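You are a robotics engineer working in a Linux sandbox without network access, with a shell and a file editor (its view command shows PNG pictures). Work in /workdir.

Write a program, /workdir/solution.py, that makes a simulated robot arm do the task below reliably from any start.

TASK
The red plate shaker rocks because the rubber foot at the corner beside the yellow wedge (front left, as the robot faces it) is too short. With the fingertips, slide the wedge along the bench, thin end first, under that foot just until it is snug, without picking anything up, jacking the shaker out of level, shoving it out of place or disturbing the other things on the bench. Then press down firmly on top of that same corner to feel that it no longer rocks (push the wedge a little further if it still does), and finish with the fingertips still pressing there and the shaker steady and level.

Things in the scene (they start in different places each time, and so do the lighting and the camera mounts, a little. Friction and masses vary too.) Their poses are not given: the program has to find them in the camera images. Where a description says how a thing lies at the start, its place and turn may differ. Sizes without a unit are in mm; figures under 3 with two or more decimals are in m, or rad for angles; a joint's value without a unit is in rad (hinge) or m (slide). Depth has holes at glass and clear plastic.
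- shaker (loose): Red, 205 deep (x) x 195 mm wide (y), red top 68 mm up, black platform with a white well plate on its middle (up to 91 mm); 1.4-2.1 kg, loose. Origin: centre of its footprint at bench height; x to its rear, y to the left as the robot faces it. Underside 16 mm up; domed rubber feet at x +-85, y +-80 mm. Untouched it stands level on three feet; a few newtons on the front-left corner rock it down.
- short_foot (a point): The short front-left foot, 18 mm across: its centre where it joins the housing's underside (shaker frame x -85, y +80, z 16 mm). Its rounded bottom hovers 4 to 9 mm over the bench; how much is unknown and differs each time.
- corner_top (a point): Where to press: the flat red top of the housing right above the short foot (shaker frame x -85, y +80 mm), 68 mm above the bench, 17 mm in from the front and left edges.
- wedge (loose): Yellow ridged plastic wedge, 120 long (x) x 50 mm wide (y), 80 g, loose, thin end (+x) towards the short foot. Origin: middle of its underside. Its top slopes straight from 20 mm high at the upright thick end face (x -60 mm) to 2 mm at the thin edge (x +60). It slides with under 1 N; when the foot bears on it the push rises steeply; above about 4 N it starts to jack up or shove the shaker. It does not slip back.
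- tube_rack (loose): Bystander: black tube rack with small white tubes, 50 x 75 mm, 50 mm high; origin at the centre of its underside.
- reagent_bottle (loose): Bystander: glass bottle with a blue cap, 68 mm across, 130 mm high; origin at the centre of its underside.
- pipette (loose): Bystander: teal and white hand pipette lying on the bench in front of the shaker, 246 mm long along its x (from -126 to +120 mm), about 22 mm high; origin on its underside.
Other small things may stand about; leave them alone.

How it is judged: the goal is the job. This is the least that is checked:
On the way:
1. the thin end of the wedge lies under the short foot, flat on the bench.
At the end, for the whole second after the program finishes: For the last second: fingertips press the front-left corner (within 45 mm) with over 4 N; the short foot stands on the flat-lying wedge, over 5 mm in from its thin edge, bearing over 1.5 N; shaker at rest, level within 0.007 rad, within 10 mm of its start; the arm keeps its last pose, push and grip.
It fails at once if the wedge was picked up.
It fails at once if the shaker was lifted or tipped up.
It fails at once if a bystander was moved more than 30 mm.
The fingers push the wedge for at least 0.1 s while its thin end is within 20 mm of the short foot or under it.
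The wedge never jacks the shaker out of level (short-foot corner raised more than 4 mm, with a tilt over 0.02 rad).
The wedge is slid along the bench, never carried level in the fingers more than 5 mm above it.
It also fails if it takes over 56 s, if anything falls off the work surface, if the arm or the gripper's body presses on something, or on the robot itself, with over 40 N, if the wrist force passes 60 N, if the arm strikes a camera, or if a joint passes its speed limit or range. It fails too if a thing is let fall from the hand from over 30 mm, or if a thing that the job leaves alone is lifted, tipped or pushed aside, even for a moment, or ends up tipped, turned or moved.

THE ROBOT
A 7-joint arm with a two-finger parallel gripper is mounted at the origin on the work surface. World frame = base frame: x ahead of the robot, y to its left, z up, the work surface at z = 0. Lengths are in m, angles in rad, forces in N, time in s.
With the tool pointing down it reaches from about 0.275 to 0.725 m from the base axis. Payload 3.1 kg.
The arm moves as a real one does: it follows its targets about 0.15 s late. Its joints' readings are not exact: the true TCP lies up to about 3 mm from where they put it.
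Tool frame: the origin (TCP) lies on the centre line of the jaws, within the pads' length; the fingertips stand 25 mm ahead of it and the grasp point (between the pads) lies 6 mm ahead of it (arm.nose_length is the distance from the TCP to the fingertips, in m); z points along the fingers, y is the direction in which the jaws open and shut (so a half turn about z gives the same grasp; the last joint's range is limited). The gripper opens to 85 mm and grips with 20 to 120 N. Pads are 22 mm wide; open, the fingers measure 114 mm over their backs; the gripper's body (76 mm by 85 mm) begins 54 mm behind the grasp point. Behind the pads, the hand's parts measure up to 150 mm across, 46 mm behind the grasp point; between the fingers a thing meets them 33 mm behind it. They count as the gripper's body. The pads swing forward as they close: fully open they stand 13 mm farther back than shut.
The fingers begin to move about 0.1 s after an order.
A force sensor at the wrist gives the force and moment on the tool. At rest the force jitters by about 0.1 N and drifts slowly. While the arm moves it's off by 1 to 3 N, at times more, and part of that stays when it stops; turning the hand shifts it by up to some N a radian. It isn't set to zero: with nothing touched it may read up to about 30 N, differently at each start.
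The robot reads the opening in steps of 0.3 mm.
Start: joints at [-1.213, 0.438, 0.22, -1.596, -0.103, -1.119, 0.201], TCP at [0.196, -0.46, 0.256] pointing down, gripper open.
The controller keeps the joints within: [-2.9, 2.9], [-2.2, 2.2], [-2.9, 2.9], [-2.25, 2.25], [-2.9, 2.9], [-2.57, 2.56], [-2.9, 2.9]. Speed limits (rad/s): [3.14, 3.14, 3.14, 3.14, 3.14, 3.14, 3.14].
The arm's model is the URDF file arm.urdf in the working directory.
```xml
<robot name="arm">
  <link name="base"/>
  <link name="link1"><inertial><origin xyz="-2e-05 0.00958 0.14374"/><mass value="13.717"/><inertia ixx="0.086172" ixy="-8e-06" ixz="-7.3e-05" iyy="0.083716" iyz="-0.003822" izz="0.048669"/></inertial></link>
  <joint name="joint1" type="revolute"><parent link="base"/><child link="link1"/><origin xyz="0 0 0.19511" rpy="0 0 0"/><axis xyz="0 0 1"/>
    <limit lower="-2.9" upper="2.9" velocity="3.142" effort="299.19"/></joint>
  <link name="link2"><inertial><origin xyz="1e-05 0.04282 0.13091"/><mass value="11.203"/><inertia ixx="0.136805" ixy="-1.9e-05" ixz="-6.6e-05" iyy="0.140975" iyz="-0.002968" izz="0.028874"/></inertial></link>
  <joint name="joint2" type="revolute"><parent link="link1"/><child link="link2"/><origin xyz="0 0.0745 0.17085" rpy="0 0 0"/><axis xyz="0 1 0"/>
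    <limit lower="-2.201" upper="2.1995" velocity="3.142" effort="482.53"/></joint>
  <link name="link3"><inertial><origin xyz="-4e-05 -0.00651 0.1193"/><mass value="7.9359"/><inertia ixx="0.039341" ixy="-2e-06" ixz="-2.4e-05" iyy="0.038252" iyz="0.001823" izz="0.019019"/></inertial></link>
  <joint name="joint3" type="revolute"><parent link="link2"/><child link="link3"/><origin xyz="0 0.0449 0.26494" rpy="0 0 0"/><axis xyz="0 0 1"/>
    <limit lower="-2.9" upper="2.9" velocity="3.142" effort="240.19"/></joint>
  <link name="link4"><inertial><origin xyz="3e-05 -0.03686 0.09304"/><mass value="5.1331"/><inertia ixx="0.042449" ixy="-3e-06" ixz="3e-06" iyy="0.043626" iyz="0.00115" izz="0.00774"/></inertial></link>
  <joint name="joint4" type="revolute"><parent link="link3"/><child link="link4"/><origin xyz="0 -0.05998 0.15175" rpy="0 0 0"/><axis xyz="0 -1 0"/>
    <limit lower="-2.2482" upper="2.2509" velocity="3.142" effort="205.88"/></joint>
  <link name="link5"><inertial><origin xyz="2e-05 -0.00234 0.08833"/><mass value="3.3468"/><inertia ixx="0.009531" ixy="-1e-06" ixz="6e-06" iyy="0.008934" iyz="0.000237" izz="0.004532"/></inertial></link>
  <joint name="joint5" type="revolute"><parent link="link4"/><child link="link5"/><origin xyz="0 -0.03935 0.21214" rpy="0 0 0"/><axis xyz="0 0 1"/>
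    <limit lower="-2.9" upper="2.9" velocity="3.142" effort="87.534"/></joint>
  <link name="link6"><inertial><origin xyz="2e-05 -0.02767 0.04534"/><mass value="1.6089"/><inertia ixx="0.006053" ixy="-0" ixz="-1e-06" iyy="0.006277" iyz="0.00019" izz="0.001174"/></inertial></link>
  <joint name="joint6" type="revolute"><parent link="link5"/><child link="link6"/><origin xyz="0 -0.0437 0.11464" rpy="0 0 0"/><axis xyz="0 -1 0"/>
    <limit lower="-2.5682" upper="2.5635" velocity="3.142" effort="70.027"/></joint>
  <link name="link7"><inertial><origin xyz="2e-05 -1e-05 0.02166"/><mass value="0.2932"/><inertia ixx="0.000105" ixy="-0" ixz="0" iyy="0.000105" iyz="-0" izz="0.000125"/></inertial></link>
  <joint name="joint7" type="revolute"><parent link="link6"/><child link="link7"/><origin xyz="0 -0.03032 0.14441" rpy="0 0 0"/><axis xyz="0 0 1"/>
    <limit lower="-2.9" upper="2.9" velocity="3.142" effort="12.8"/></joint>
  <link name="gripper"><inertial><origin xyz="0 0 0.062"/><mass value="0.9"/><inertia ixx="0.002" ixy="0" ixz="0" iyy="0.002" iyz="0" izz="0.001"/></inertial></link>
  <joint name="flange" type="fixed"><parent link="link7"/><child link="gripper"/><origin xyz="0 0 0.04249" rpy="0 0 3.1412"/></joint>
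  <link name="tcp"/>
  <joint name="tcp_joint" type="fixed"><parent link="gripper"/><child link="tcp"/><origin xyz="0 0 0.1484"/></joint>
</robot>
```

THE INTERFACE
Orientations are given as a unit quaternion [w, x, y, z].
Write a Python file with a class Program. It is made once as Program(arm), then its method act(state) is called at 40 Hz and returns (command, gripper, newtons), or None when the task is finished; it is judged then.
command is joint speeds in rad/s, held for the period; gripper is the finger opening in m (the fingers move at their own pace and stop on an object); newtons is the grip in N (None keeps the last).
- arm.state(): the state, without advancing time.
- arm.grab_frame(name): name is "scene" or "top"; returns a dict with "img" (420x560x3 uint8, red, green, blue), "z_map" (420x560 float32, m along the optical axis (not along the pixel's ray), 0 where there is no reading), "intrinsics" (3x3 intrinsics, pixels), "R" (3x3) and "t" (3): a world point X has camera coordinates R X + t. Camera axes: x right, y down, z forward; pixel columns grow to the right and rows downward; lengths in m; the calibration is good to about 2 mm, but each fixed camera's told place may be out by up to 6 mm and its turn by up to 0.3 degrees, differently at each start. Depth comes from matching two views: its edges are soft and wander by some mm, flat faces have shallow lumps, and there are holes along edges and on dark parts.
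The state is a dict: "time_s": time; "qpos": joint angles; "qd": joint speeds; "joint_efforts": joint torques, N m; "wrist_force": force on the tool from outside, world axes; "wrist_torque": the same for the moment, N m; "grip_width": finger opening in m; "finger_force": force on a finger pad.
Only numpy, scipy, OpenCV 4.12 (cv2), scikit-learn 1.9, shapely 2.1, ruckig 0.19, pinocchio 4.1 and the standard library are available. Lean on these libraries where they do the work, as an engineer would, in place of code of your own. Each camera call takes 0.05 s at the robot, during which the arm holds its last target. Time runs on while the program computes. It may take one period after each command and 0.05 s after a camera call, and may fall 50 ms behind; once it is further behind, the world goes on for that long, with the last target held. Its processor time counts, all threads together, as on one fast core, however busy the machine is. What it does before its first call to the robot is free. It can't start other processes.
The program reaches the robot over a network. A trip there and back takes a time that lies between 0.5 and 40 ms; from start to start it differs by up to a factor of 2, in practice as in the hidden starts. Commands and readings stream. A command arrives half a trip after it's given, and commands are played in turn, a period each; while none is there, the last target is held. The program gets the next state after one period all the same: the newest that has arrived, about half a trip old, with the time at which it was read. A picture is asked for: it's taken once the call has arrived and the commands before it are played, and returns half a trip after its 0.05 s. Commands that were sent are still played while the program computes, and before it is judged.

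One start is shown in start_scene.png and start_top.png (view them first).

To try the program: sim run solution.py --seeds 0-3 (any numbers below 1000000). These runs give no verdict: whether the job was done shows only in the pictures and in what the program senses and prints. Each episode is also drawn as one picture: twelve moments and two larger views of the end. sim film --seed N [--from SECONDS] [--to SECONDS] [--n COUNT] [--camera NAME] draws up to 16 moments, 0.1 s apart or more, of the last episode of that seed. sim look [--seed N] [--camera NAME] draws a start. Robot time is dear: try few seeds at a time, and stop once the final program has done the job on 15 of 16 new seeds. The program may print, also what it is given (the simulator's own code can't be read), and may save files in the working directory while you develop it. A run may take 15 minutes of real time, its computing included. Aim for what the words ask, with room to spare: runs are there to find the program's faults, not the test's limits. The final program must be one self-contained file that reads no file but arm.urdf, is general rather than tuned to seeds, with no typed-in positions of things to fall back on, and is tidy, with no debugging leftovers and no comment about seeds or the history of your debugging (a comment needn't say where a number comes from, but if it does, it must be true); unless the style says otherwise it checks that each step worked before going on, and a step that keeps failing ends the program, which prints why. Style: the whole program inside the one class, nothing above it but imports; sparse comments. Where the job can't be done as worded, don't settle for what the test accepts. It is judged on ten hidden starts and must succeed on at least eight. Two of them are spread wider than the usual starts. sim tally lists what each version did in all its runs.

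View /workdir/start_scene.png

View /workdir/start_top.png

```bash
cd /workdir; ls -la; sim --help; sim run --help; nproc
```

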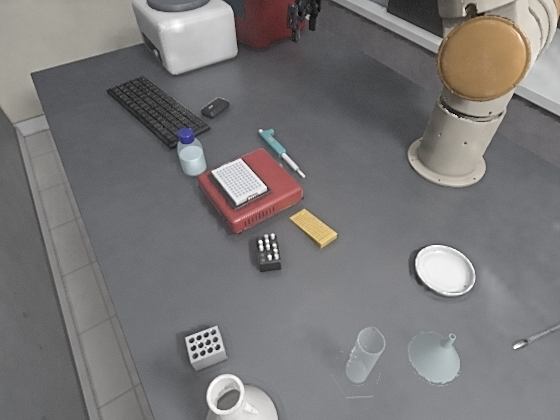

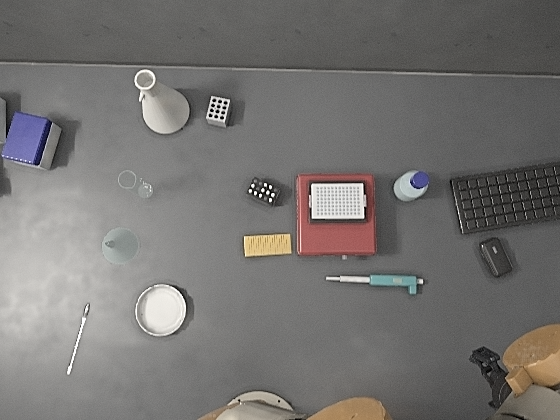

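```text
total 656
drwxr-xr-x  3 agent agent   4096 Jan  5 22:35 .
drwxr-xr-x 23 root  root    4096 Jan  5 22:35 ..
-rw-r--r--  1 agent agent   3505 Jan  1  1970 arm.urdf
drwxr-xr-x  2 agent agent   4096 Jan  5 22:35 pics
-rw-r--r--  1 agent agent 316070 Jan  1  1970 start_scene.png
-rw-r--r--  1 agent agent 332232 Jan  1  1970 start_top.png
usage: sim [-h] {run,look,film,tally} ...

positional arguments:
  {run,look,film,tally}

options:
  -h, --help            show this help message and exit
usage: sim run [-h] [--seeds SEEDS] [--film] program

positional arguments:
  program

options:
  -h, --help     show this help message and exit
  --seeds SEEDS
  --film
4
```

```bash
cd /workdir; mkdir -p data; cat > grab.py <<'E'
import numpy as np, pickle, time
class Program:
    def __init__(s, arm):
        s.arm=arm
    def act(s, st):
        fr={n:[s.arm.grab_frame(n) for _ in range(3)] for n in ("scene","top")}
        print(st, s.arm.nose_length, [a for a in dir(s.arm) if not a.startswith('_')])
        name="data/f_%d.pkl"%int(abs(fr['top'][0]['t'][0])*1e7)
        pickle.dump(fr,open(name,"wb")); print(name)
        return None
E
sim run grab.py --seeds 0-7; ls data pics
```

```text
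seed 0: ran (1.63 s)
  peaks (forces smoothed over 0.04 s; joint_speed as a share of its limit): {'wrist_N': 0.21, 'joint_speed': 0.0}
  printed:
    {'time_s': 0.0, 'qpos': array([-1.21263301,  0.43796178,  0.2205965 , -1.60163742, -0.10170154,
           -1.11939101,  0.20131889]), 'qd': array([-5.13824228e-03, -1.43388094e-03, -4.59822341e-03,  3.01166770e-04,
           -1.28188812e-04,  1.23234494e-03, -3.33307075e-05]), 'joint_efforts': array([-4.29759260e-03, -8.76441754e+01, -3.36528681e+00,  2.08622248e+01,
           -1.85056724e+00, -1.20056675e-01,  4.83585022e-03]), 'wrist_force': array([ 3.07455747,  5.90093027, -9.88352399]), 'wrist_torque': array([ 0.1849987 , -0.01301187,  0.04840994]), 'finger_force': 0.0, 'grip_width': 0.085425} 0.025 ['PlanningError', 'grab_frame', 'nose_length', 'state']
    data/f_459298.pkl
seed 1: ran (1.64 s)
  peaks (forces smoothed over 0.04 s; joint_speed as a share of its limit): {'wrist_N': 0.21, 'joint_speed': 0.0}
  printed:
    {'time_s': 0.0, 'qpos': array([-1.21262059,  0.43797317,  0.22057916, -1.60164979, -0.10169803,
           -1.11935814,  0.20129433]), 'qd': array([-4.92504687e-03, -8.92440934e-04, -1.81667525e-03,  1.56242035e-03,
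            5.48195624e-05,  1.25694329e-04,  3.84357956e-04]), 'joint_efforts': array([-3.59303785e-03, -8.76389328e+01, -3.36276652e+00,  2.08684655e+01,
           -1.84589724e+00, -1.18043166e-01,  4.75376588e-03]), 'wrist_force': array([ 0.87643403, -5.63149614, -2.54876132]), 'wrist_torque': array([ 0.01499165, -0.00552177,  0.0054496 ]), 'finger_force': 0.0, 'grip_width': 0.085425} 0.025 ['PlanningError', 'grab_frame', 'nose_length', 'state']
    data/f_238681.pkl
seed 2: ran (1.63 s)
  peaks (forces smoothed over 0.04 s; joint_speed as a share of its limit): {'wrist_N': 0.21, 'joint_speed': 0.0}
  printed:
    {'time_s': 0.0, 'qpos': array([-1.21260386,  0.4379736 ,  0.22058716, -1.60163858, -0.10171155,
           -1.11934817,  0.20130261]), 'qd': array([-2.77148159e-03, -3.10744843e-04, -2.51708155e-03, -7.61709382e-04,
           -1.25157088e-04, -6.18208450e-04, -6.63109505e-05]), 'joint_efforts': array([-4.39217033e-03, -8.76437449e+01, -3.37060194e+00,  2.08621676e+01,
           -1.84913099e+00, -1.19700870e-01, -8.34803477e-04]), 'wrist_force': array([-0.22995154, -2.1410445 , -8.48336116]), 'wrist_torque': array([ 0.05787839, -0.12212314,  0.02830183]), 'finger_force': 0.0, 'grip_width': 0.085425} 0.025 ['PlanningError', 'grab_frame', 'nose_length', 'state']
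    data/f_578654.pkl
seed 3: ran (1.64 s)
  peaks (forces smoothed over 0.04 s; joint_speed as a share of its limit): {'wrist_N': 0.21, 'joint_speed': 0.0}
  printed:
    {'time_s': 0.0, 'qpos': array([-1.21261591,  0.43797136,  0.22057474, -1.60163999, -0.1016813 ,
           -1.11936468,  0.20130653]), 'qd': array([-3.53250048e-03, -2.30051806e-05, -3.67850484e-03, -4.22257583e-04,
           -8.31494942e-04, -1.86803912e-03, -2.56436122e-04]), 'joint_efforts': array([ 9.30390999e-04, -8.76415062e+01, -3.36786486e+00,  2.08573798e+01,
           -1.84926729e+00, -1.16657959e-01,  5.84790984e-03]), 'wrist_force': array([ 2.78708604e+00, -1.73653510e-03,  2.78775750e-01]), 'wrist_torque': array([-0.00393022, -0.03858934,  0.01872366]), 'finger_force': 0.0, 'grip_width': 0.085425} 0.025 ['PlanningError', 'grab_frame', 'nose_length', 'state']
    data/f_361548.pkl
seed 4: ran (1.63 s)
  peaks (forces smoothed over 0.04 s; joint_speed as a share of its limit): {'wrist_N': 0.21, 'joint_speed': 0.0}
  printed:
    {'time_s': 0.0, 'qpos': array([-1.21261766,  0.4379737 ,  0.22058365, -1.60163003, -0.10169544,
           -1.11936553,  0.20127956]), 'qd': array([-0.00410184, -0.0014775 , -0.00406011,  0.00064501, -0.00027233,
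           -0.001273  , -0.00026022]), 'joint_efforts': array([-2.51078790e-03, -8.76479877e+01, -3.36978066e+00,  2.08631291e+01,
           -1.85165219e+00, -1.12799151e-01, -2.10481212e-03]), 'wrist_force': array([-6.94716917, -0.58966194, -2.09646258]), 'wrist_torque': array([-0.02423996,  0.18492769,  0.05604437]), 'finger_force': 0.0, 'grip_width': 0.085425} 0.025 ['PlanningError', 'grab_frame', 'nose_length', 'state']
    data/f_365411.pkl
seed 5: ran (1.65 s)
  peaks (forces smoothed over 0.04 s; joint_speed as a share of its limit): {'wrist_N': 0.21, 'joint_speed': 0.0}
  printed:
    {'time_s': 0.0, 'qpos': array([-1.21261498,  0.43796052,  0.22058042, -1.60165894, -0.10169308,
           -1.11938115,  0.2012758 ]), 'qd': array([-0.00439541, -0.00212243, -0.00294745,  0.00027844, -0.00018886,
           -0.00281974, -0.0011055 ]), 'joint_efforts': array([-3.24130729e-04, -8.76492611e+01, -3.36497577e+00,  2.08549667e+01,
           -1.85259822e+00, -1.21002851e-01,  6.97525824e-03]), 'wrist_force': array([ 1.34684383, -6.93940699, -1.35812543]), 'wrist_torque': array([-0.47307677, -0.05233583, -0.19111853]), 'finger_force': 0.0, 'grip_width': 0.085425} 0.025 ['PlanningError', 'grab_frame', 'nose_length', 'state']
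    data/f_383266.pkl
seed 6: ran (1.64 s)
  peaks (forces smoothed over 0.04 s; joint_speed as a share of its limit): {'wrist_N': 0.21, 'joint_speed': 0.0}
  printed:
    {'time_s': 0.0, 'qpos': array([-1.21263413,  0.43795848,  0.22057997, -1.60164532, -0.10171568,
           -1.11935031,  0.2012973 ]), 'qd': array([-0.0035842 , -0.00159163, -0.00385604,  0.00075285, -0.00053476,
           -0.00136208, -0.00012215]), 'joint_efforts': array([ 1.93515447e-03, -8.76392045e+01, -3.36506308e+00,  2.08631653e+01,
           -1.85491477e+00, -1.17013606e-01,  1.09351518e-03]), 'wrist_force': array([-3.07682138,  7.8553203 ,  0.87374798]), 'wrist_torque': array([ 0.2409777 ,  0.12133286, -0.24162326]), 'finger_force': 0.0, 'grip_width': 0.085425} 0.025 ['PlanningError', 'grab_frame', 'nose_length', 'state']
    data/f_593379.pkl
seed 7: ran (1.63 s)
  peaks (forces smoothed over 0.04 s; joint_speed as a share of its limit): {'wrist_N': 0.21, 'joint_speed': 0.0}
  printed:
    {'time_s': 0.0, 'qpos': array([-1.21262958,  0.43797412,  0.22057732, -1.60166372, -0.10169534,
           -1.11937712,  0.20129665]), 'qd': array([-0.00361432, -0.0007021 , -0.00219436, -0.00053438, -0.00029425,
           -0.00041058, -0.00080618]), 'joint_efforts': array([ 6.45961318e-03, -8.76473801e+01, -3.37378226e+00,  2.08680167e+01,
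           -1.85203765e+00, -1.25692958e-01,  5.22116702e-03]), 'wrist_force': array([ 1.6514335 , -5.51640958,  0.60984434]), 'wrist_torque': array([-0.13423518, -0.0429394 , -0.04964392]), 'finger_force': 0.0, 'grip_width': 0.085425} 0.025 ['PlanningError', 'grab_frame', 'nose_length', 'state']
    data/f_416941.pkl
8 run
data:
f_238681.pkl
f_361548.pkl
f_365411.pkl
f_383266.pkl
f_416941.pkl
f_459298.pkl
f_578654.pkl
f_593379.pkl

pics:
```

```bash
cd /workdir; i=0; for n in 459298 238681 578654 361548 365411 383266 593379 416941; do mv data/f_$n.pkl data/s$i.pkl; i=$((i+1)); done
cat > v.py <<'E'
import pickle,numpy as np,cv2
np.set_printoptions(precision=4,suppress=True)
F=[pickle.load(open(f'data/s{i}.pkl','rb')) for i in range(8)]
for n in ('top','scene'):
    for f in F[:3]:
        g=f[n][0]; print(n,g['intrinsics'].ravel(),-g['R'].T@g['t'],g['R'][2])
    print(np.std(F[0][n][0]['img'].astype(float)-F[0][n][1]['img']), np.median(abs(F[0][n][0]['z_map']-F[0][n][1]['z_map'])))
    im=[f[n][0]['img'][...,::-1] for f in F]+[np.zeros((420,560,3),np.uint8)]
    cv2.imwrite(f'pics/all_{n}.png',np.vstack([np.hstack(im[i:i+3]) for i in (0,3,6)]))
E
python3 v.py
```

View /workdir/pics/all_top.png

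View /workdir/pics/all_scene.png

```text
top [467.7884   0.     279.516    0.     467.7884 203.8745   0.       0.
   1.    ] [ 0.4125 -0.0467  1.2016] [ 0.1285 -0.0028 -0.9917]
top [467.7884   0.     279.516    0.     467.7884 203.8745   0.       0.
   1.    ] [ 0.395  -0.0361  1.2226] [ 0.1376  0.0007 -0.9905]
top [467.7884   0.     279.516    0.     467.7884 203.8745   0.       0.
   1.    ] [ 0.4064 -0.0191  1.2279] [ 0.133  -0.0246 -0.9908]
3.5872246356199753 0.0026216507
scene [356.4314   0.     280.2012   0.     356.4314 210.8015   0.       0.
   1.    ] [0.8004 0.4285 0.7224] [-0.3023 -0.5468 -0.7808]
scene [356.4314   0.     280.2012   0.     356.4314 210.8015   0.       0.
   1.    ] [0.8032 0.4071 0.6841] [-0.319 -0.537 -0.781]
scene [356.4314   0.     280.2012   0.     356.4314 210.8015   0.       0.
   1.    ] [0.8198 0.4346 0.7082] [-0.3047 -0.5664 -0.7657]
2.5598910387087703 0.0020424724
```

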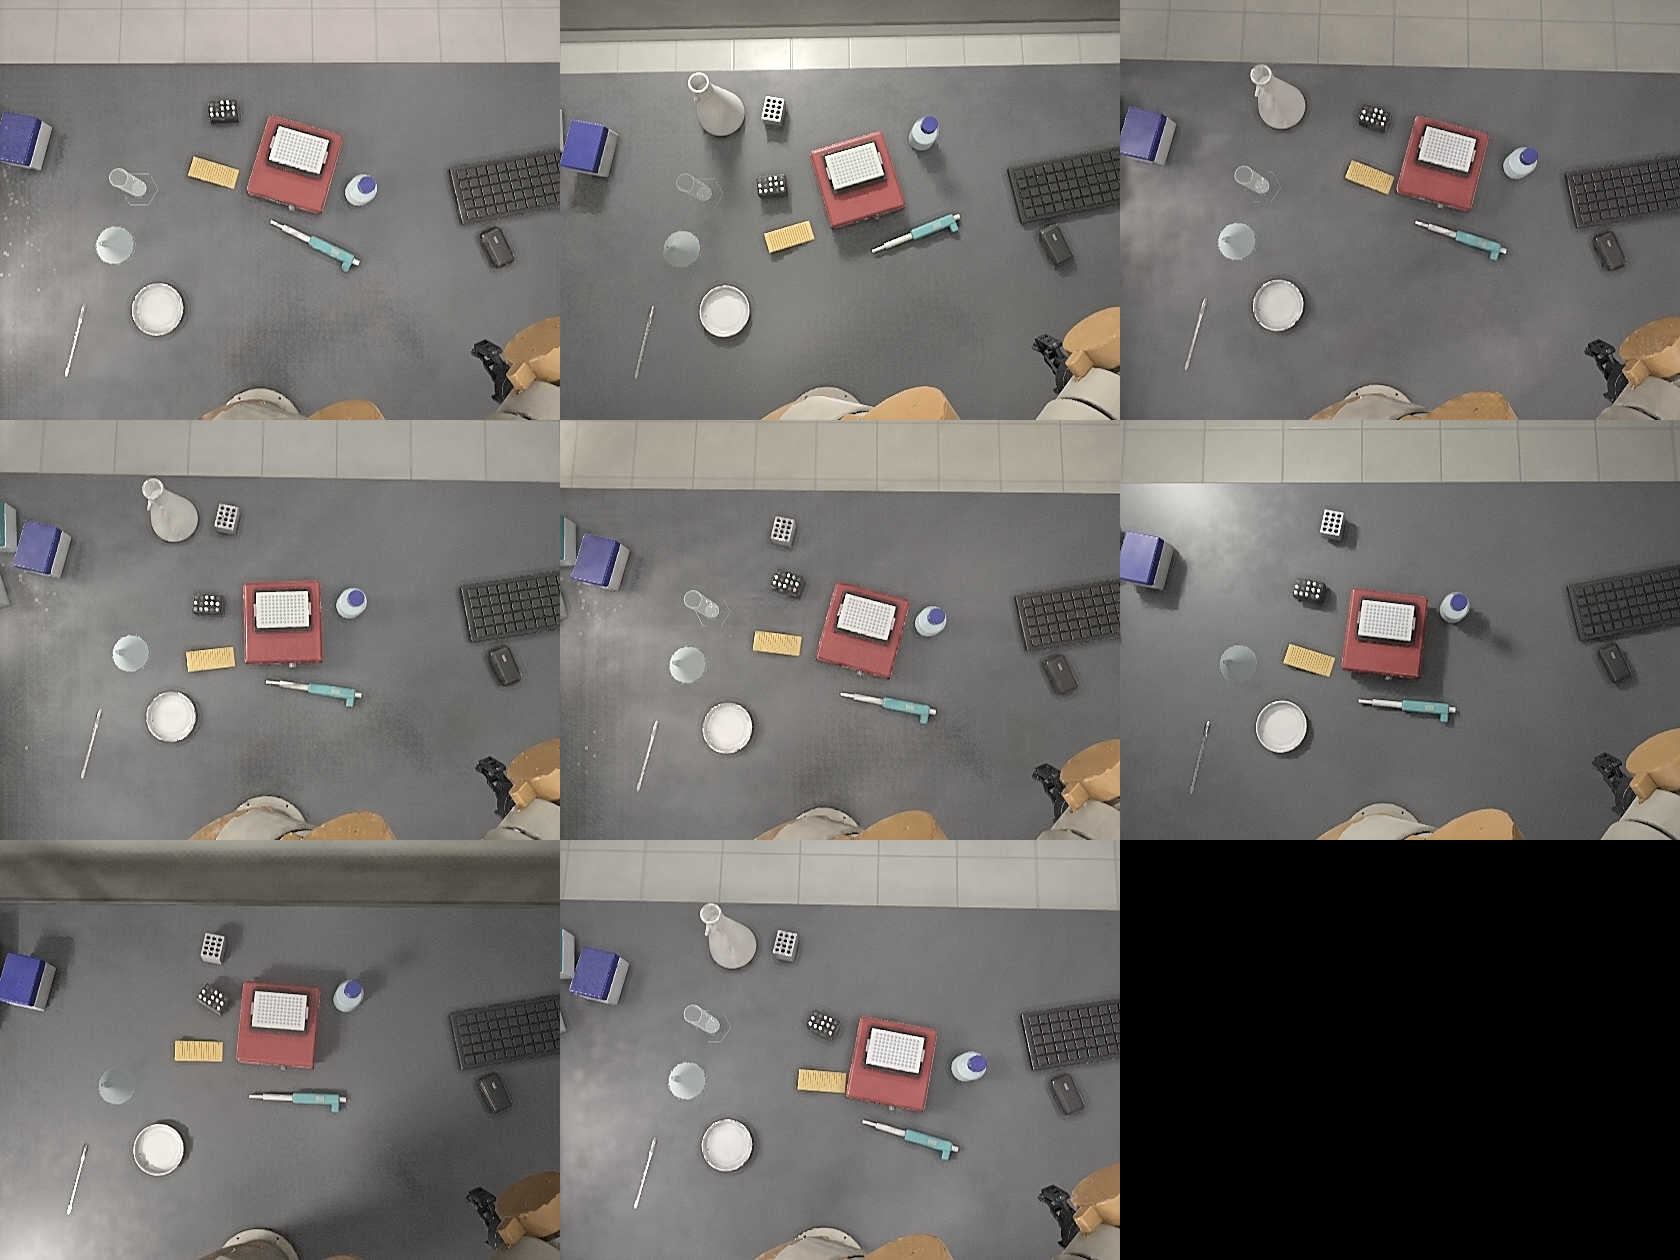

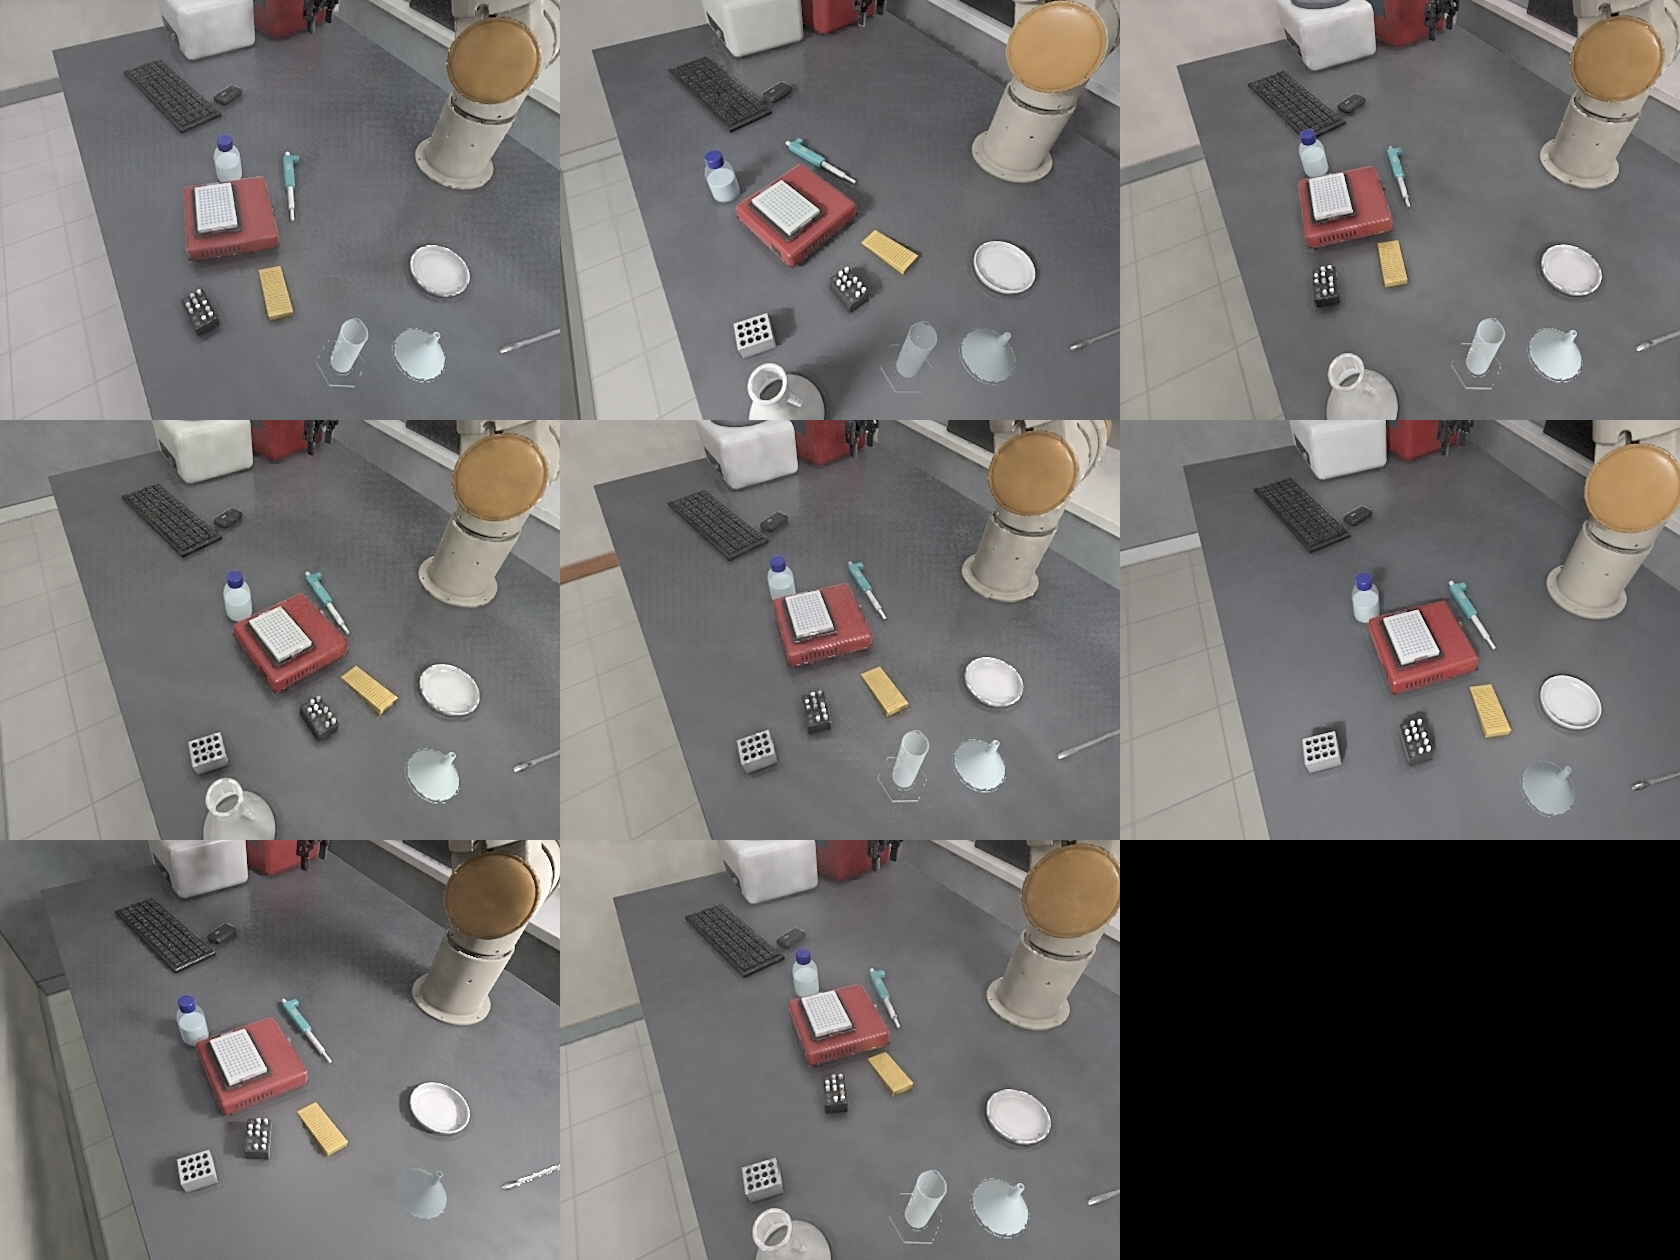

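```bash
cd /workdir; cat > v2.py <<'E'
import pickle,numpy as np,cv2
np.set_printoptions(precision=4,suppress=True)
def cloud(g):
    K=g['intrinsics'];v,u=np.mgrid[:420,:560];z=g['z_map']
    P=np.stack([(u-K[0,2])/K[0,0]*z,(v-K[1,2])/K[1,1]*z,z],-1)
    return (P-g['t'])@g['R']
rows=[]
for i in (0,3,6):
    f=pickle.load(open(f'data/s{i}.pkl','rb'));r=[]
    for n in ('top','scene'):
        g=f[n][0];X=cloud(g)
        p=g['intrinsics']@(g['R']@np.array([.54,.03,.03])+g['t']);u,v=(p[:2]/p[2]).astype(int)
        sl=np.s_[v-85:v+85,u-100:u+100]
        r.append(cv2.resize(g['img'][sl][...,::-1],None,fx=2.5,fy=2.5,interpolation=cv2.INTER_CUBIC))
        h=cv2.applyColorMap(np.clip((X[...,2]+.01)/.11*255,0,255).astype(np.uint8),cv2.COLORMAP_TURBO);h[g['z_map']==0]=0
        r.append(cv2.resize(h[sl],None,fx=2.5,fy=2.5,interpolation=cv2.INTER_NEAREST))
        hsv=cv2.cvtColor(g['img'],cv2.COLOR_RGB2HSV)[sl];s=hsv[...,1]>80
        y=s&(hsv[...,0]>12)&(hsv[...,0]<35);rd=s&((hsv[...,0]<8)|(hsv[...,0]>170))
        print(i,n,np.percentile(hsv[y],[5,50,95],axis=0).T.ravel(),np.percentile(hsv[rd],[5,50,95],axis=0).T.ravel(),np.median(X[sl][rd][:,2]),np.median(X[sl][...,2]))
    rows.append(np.hstack(r))
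cv2.imwrite('pics/z.png',np.vstack(rows))
E
python3 v2.py
```

View /workdir/pics/z.png

```text
0 top [ 19.  20.  20.  84. 101. 136.  68. 227. 242.] [  1.   1.   2.  91. 110. 116.  95. 174. 186.] 0.06599604048968358 0.00013390333848292696
0 scene [ 21.    21.    21.    84.85 102.   113.   116.7  203.   214.  ] [  0.   1. 179.  87. 102. 115.  91. 154. 166.] 0.06876956658378479 0.004603140066121035
3 top [ 19.   20.   20.   84.   99.  131.   65.2 231.  246. ] [  1.   1.   2.  88. 108. 118. 102. 165. 179.] 0.0652846539892245 -0.00041804331722594245
3 scene [ 20.   21.   21.   86.  109.  125.   95.  214.  234.1] [  0.   1.   2.  92. 121. 137.  83. 151. 172.] 0.06616910049140855 0.0012257200788893044
6 top [ 19.    20.    20.    83.   102.   139.45  58.   226.   238.  ] [  1.   1.   2.  86. 108. 115.  93. 162. 172.] 0.06860277931268569 0.002918142805019267
6 scene [ 19.    20.    21.    85.   102.   116.    91.45 230.   241.55] [  0.   0. 179.  88. 109. 121.  97. 171. 191.] 0.07010019312102359 0.004985460744663864
```

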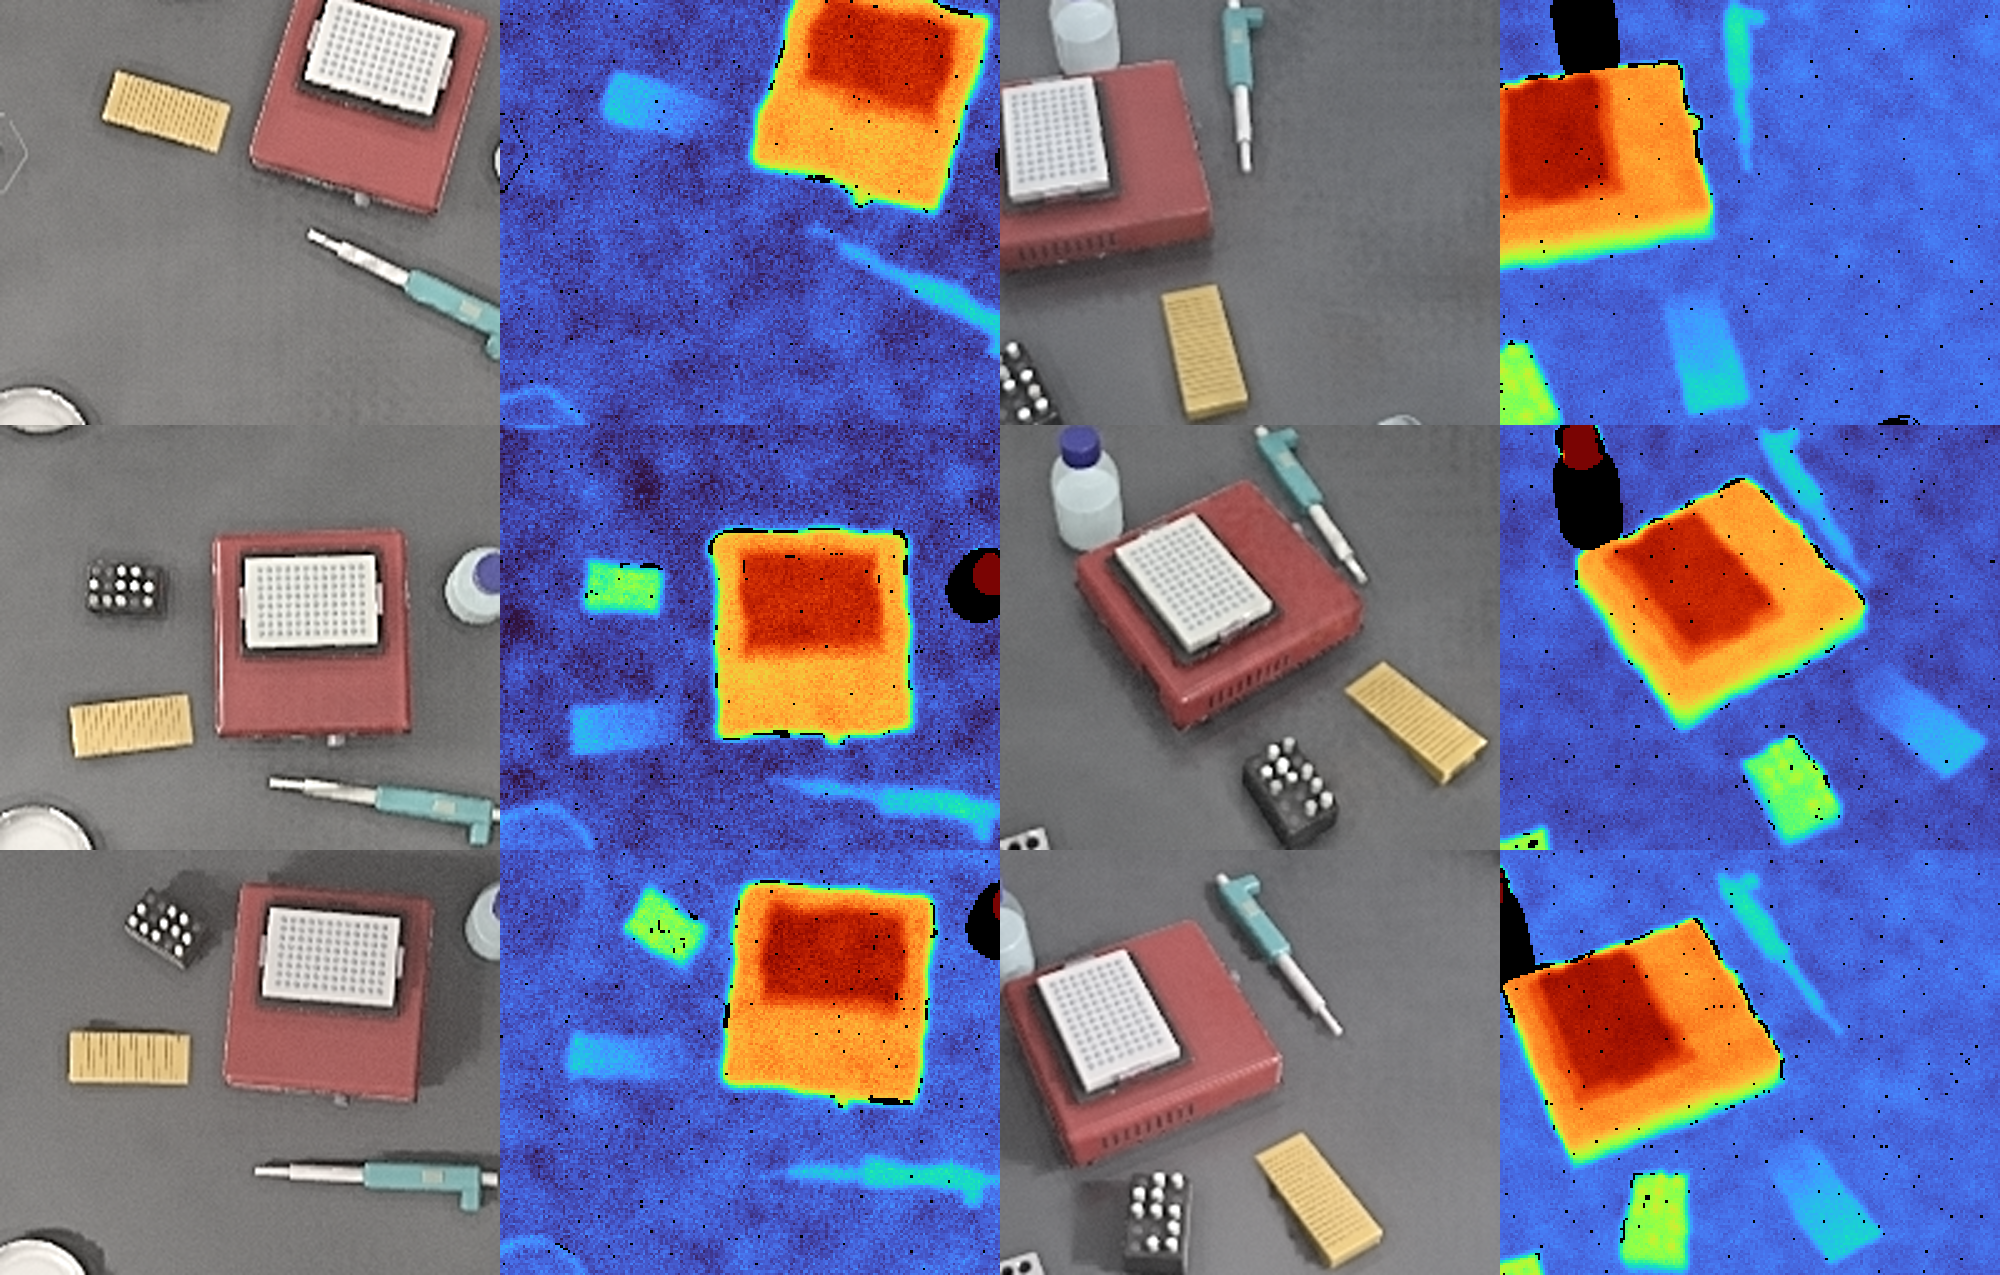

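```bash
cd /workdir; cat > v3.py <<'E'
import pickle,numpy as np,cv2,time,shapely
from scipy.optimize import least_squares
from scipy.spatial import ConvexHull
from scipy.spatial.transform import Rotation
np.set_printoptions(precision=1,suppress=True,linewidth=200)
def cloud(g):
    K=g['intrinsics'];v,u=np.mgrid[:420,:560];z=g['z_map']
    P=np.stack([(u-K[0,2])/K[0,0]*z,(v-K[1,2])/K[1,1]*z,z],-1)
    return (P-g['t'])@g['R']
def level(g):
    X=cloud(g)[::4,::4].reshape(-1,3)
    X=X[(abs(X[:,2])<.02)&(np.hypot(X[:,0]-.45,X[:,1])<.5)]
    A=np.c_[X[:,:2],np.ones(len(X))];k=np.ones(len(X),bool)
    for _ in range(4):
        c=np.linalg.lstsq(A[k],X[k,2],rcond=None)[0];r=X[:,2]-A@c;k=abs(r)<2.5*r[k].std()
    Q=Rotation.from_rotvec([-c[1],c[0],0]).as_matrix();C=-g['R'].T@g['t']
    dz=c@[C[0],C[1],1];C[2]-=dz
    R=g['R']@Q.T
    return dict(g,R=R,t=-R@C),np.r_[c[:2],dz]*1e3
W=np.array([[x,y,z] for x,h in((-.06,.02),(.06,.002)) for y in(-.025,.025) for z in(0,h)])
S=np.array([[x*(.1025-i),y*(.0975-j),z] for x in(-1,1) for y in(-1,1) for i,j,z in((0,.004,.019),(.004,0,.019),(0,.004,.064),(.004,0,.064),(.004,.004,.068),(.004,.004,.016))])
def fit(g,M,red):
    hsv=cv2.cvtColor(g['img'],cv2.COLOR_RGB2HSV);h=hsv[...,0];X=cloud(g)
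    m=(hsv[...,1]>60)&(((h<8)|(h>170))&(hsv[...,2]>50) if red else (h>16)&(h<32)&(hsv[...,2]>110))
    n,l,st,_=cv2.connectedComponentsWithStats(cv2.morphologyEx(m.astype(np.uint8),cv2.MORPH_CLOSE,np.ones((3,3))))
    for i in np.argsort(-st[1:,4])+1:
        P=X[(l==i)&(g['z_map']>0)];c=np.median(P,0)
        if abs(c[2]-(.066 if red else .01))<.015 and c[1]>-.4:break
    pts=max(cv2.findContours((l==i).astype(np.uint8),cv2.RETR_EXTERNAL,cv2.CHAIN_APPROX_NONE)[0],key=len)[:,0].astype(float)
    def res(p):
        V=Rotation.from_euler('z',p[2]).apply(M)+[p[0],p[1],0]
        u=(V@g['R'].T+g['t'])@g['intrinsics'].T;e=ConvexHull(u[:,:2]/u[:,2:]).equations
        return (pts@e[:,:2].T+e[:,2]).max(1)+p[3]
    r=least_squares(res,[c[0],c[1],0 if red else -1.57,0.5],loss='cauchy',f_scale=.7,x_scale=[.002,.002,.02,1])
    return r.x,np.sqrt(np.mean(r.fun**2))
for lv in (0,1):
  for i in range(8):
    f=pickle.load(open(f'data/s{i}.pkl','rb'));o=[]
    for n in('top','scene'):
        g=f[n][0];c=None
        if lv:g,c=level(g)
        w,rw=fit(g,W,0);s,rs=fit(g,S,1)
        foot=Rotation.from_euler('z',s[2]).apply([-.085,.08,0])+[*s[:2],0]
        rel=Rotation.from_euler('z',-w[2]).apply(foot-[*w[:2],0])
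        print(i,n[:3],w*1e3,s*1e3,round(rw,2),round(rs,2),'rel',rel[:2]*1e3,c);o.append(np.r_[w[:3],s[:3]])
    print('     diff',(o[0]-o[1])*1e3)
E
python3 v3.py
```

```text
0 top [  650.9   119.9 -1853.     80.6] [ 663.4  -87.6 -297.5  613.8] 0.45 0.73 rel [114.5 -13.9] None
0 sce [  639.5   115.1 -1839.9    32.6] [ 647.8  -82.7 -303.2 4215.1] 0.43 10.04 rel [105.5 -21.6] None
     diff [ 11.4   4.8 -13.1  15.6  -4.9   5.6]
1 top [  482.6    96.9 -1285.9    70.1] [619.  -79.5 272.4 678.2] 0.52 0.73 rel [126.6  -2.7] None
1 sce [  491.     88.4 -1277.6   208.4] [ 628.   -84.2  273.8 1524.9] 0.45 11.35 rel [123.2  -2.2] None
     diff [-8.4  8.6 -8.3 -9.   4.7 -1.4]
2 top [  640.9    30.5 -1915.6   275.4] [ 674.3 -155.1 -246.7  409.3] 0.35 0.79 rel [92.1  1.8] None
2 sce [  632.1    35.8 -1899.1   193.1] [ 659.2 -135.6 -274.7 4481.9] 0.38 9.87 rel [78.2 -8.3] None
     diff [  8.8  -5.3 -16.5  15.1 -19.6  28. ]
3 top [  450.2   153.7 -1425.   -198.5] [546.2 -30.8  51.2 284.4] 0.53 0.52 rel [108.7  -8.9] None
3 sce [  448.7   157.8 -1410.4   408.3] [ 547.3  -23.7   53.5 1054.7] 0.62 11.12 rel [106.3  -7.6] None
     diff [  1.5  -4.1 -14.5  -1.1  -7.   -2.2]
4 top [  516.1   132.5 -1682.5   -43.7] [ 548.8  -88.3 -256.4  367.7] 0.53 0.51 rel [124.4 -15.5] None
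4 sce [  514.1   132.7 -1651.6   245.8] [ 552.   -89.2 -252.   643. ] 0.52 10.78 rel [124.8 -14.4] None
     diff [  2.   -0.2 -30.9  -3.2   0.9  -4.4]
5 top [  465.2   186.2 -1887.5   -38.4] [ 527.1   -9.8 -131.2  158.5] 0.42 0.49 rel [104.   21.5] None
5 sce [  465.5   184.  -1882.4  -192.3] [ 529.4  -11.6 -122.4  779. ] 0.38 11.14 rel [104.   22.2] None
     diff [-0.2  2.2 -5.1 -2.3  1.8 -8.8]
6 top [  547.6   156.5 -1556.4  -110.4] [614.8 -47.6 -66.5 490.7] 0.51 0.59 rel [118.5 -14. ] None
6 sce [  551.5   159.8 -1540.4    34. ] [ 621.3  -45.4  -71.6 1115.9] 0.73 10.89 rel [119.  -12.9] None
     diff [ -3.9  -3.4 -16.   -6.4  -2.3   5.1]
7 top [  465.8    18.1 -1619.3    82. ] [ 511.5 -153.4 -161.5  581. ] 0.55 0.53 rel [ 80.  -21.4] None
7 sce [  461.3    20.8 -1600.9   370.6] [ 508.7 -150.2 -169.3 1396.8] 0.43 10.53 rel [ 78.5 -20.5] None
     diff [  4.5  -2.7 -18.3   2.7  -3.2   7.9]
0 top [  652.    117.9 -1852.7    70.6] [ 664.6  -89.6 -297.3  567. ] 0.45 0.73 rel [114.5 -13.9] [-0.8  1.7 -1.1]
0 sce [  643.6   114.1 -1839.9    93.5] [ 651.6  -82.9 -305.1 4370.6] 0.44 10.04 rel [104.7 -21.9] [-4.7  3.4  3.7]
     diff [  8.4   3.8 -12.8  13.   -6.8   7.7]
1 top [  484.4    90.1 -1285.3    55.5] [621.1 -86.4 272.8 618.7] 0.52 0.73 rel [126.8  -2.5] [-1.4  5.7 -1.7]
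1 sce [  488.6    84.7 -1279.3   124.4] [ 626.3  -89.3  274.2 1203.3] 0.43 11.35 rel [124.8  -1.7] [ 0.8  2.7 -2.9]
     diff [-4.2  5.3 -6.  -5.2  2.9 -1.4]
2 top [  636.9    29.6 -1915.6   314.6] [ 670.3 -155.4 -246.5  536.4] 0.36 0.79 rel [91.6  1.5] [2.6 0.6 3.2]
2 sce [  631.1    30.2 -1899.5   104.7] [ 658.1 -142.7 -275.5 4192. ] 0.35 9.87 rel [79.5 -7.8] [ 0.3  5.6 -0.9]
     diff [  5.9  -0.5 -16.   12.2 -12.7  28.9]
3 top [  451.3   157.3 -1425.   -217.5] [547.4 -27.5  51.1 225.4] 0.52 0.52 rel [109.2  -8.8] [-0.8 -2.7 -1.6]
3 sce [  447.6   159.1 -1409.2   401.6] [ 546.5  -22.3   54.3 1072.4] 0.62 11.12 rel [106.3  -7.5] [ 1.3 -2.  -0.5]
     diff [  3.7  -1.7 -15.8   0.8  -5.2  -3.2]
4 top [  519.2   132.3 -1682.3   -76.4] [ 552.   -89.2 -256.5  235. ] 0.52 0.51 rel [125.  -15.4] [-2.2  0.6 -3.6]
4 sce [  517.9   133.9 -1651.8   352.4] [ 555.5  -86.5 -252.7  910.9] 0.51 10.77 rel [123.3 -14.8] [-2.6  1.3  4.5]
     diff [  1.3  -1.6 -30.5  -3.5  -2.7  -3.8]
5 top [  465.9   185.  -1887.4   -44.8] [ 527.8  -11.1 -131.4  131.8] 0.42 0.49 rel [104.1  21.6] [-0.5  1.1 -0.8]
5 sce [  468.    185.8 -1881.3  -146.7] [ 531.8   -9.2 -122.7  906.7] 0.38 11.14 rel [103.5  21.9] [-2.6 -2.   0.1]
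     diff [-2.1 -0.9 -6.1 -4.  -1.9 -8.6]
6 top [  546.8   161.8 -1556.9  -103.1] [613.8 -42.4 -66.9 555.9] 0.51 0.6 rel [118.5 -14.1] [ 0.6 -4.5  1.8]
6 sce [  551.7   161.2 -1540.5   104.1] [ 606.5  -53.9  -68.2 5864.2] 0.72 9.99 rel [128.8 -28.4] [ 1.7 -0.1  4.2]
     diff [ -4.9   0.6 -16.3   7.2  11.6   1.3]
7 top [  462.1    18.7 -1619.5    82.8] [ 507.8 -152.7 -161.4  598.4] 0.55 0.53 rel [ 79.9 -21.4] [ 3.1 -0.5  0.2]
7 sce [  464.4    21.1 -1601.4   410.3] [ 511.6 -149.7 -170.6 1486.9] 0.43 10.53 rel [ 78.2 -20.6] [-3.3  1.1  1.1]
     diff [ -2.3  -2.3 -18.1  -3.7  -3.    9.1]
```

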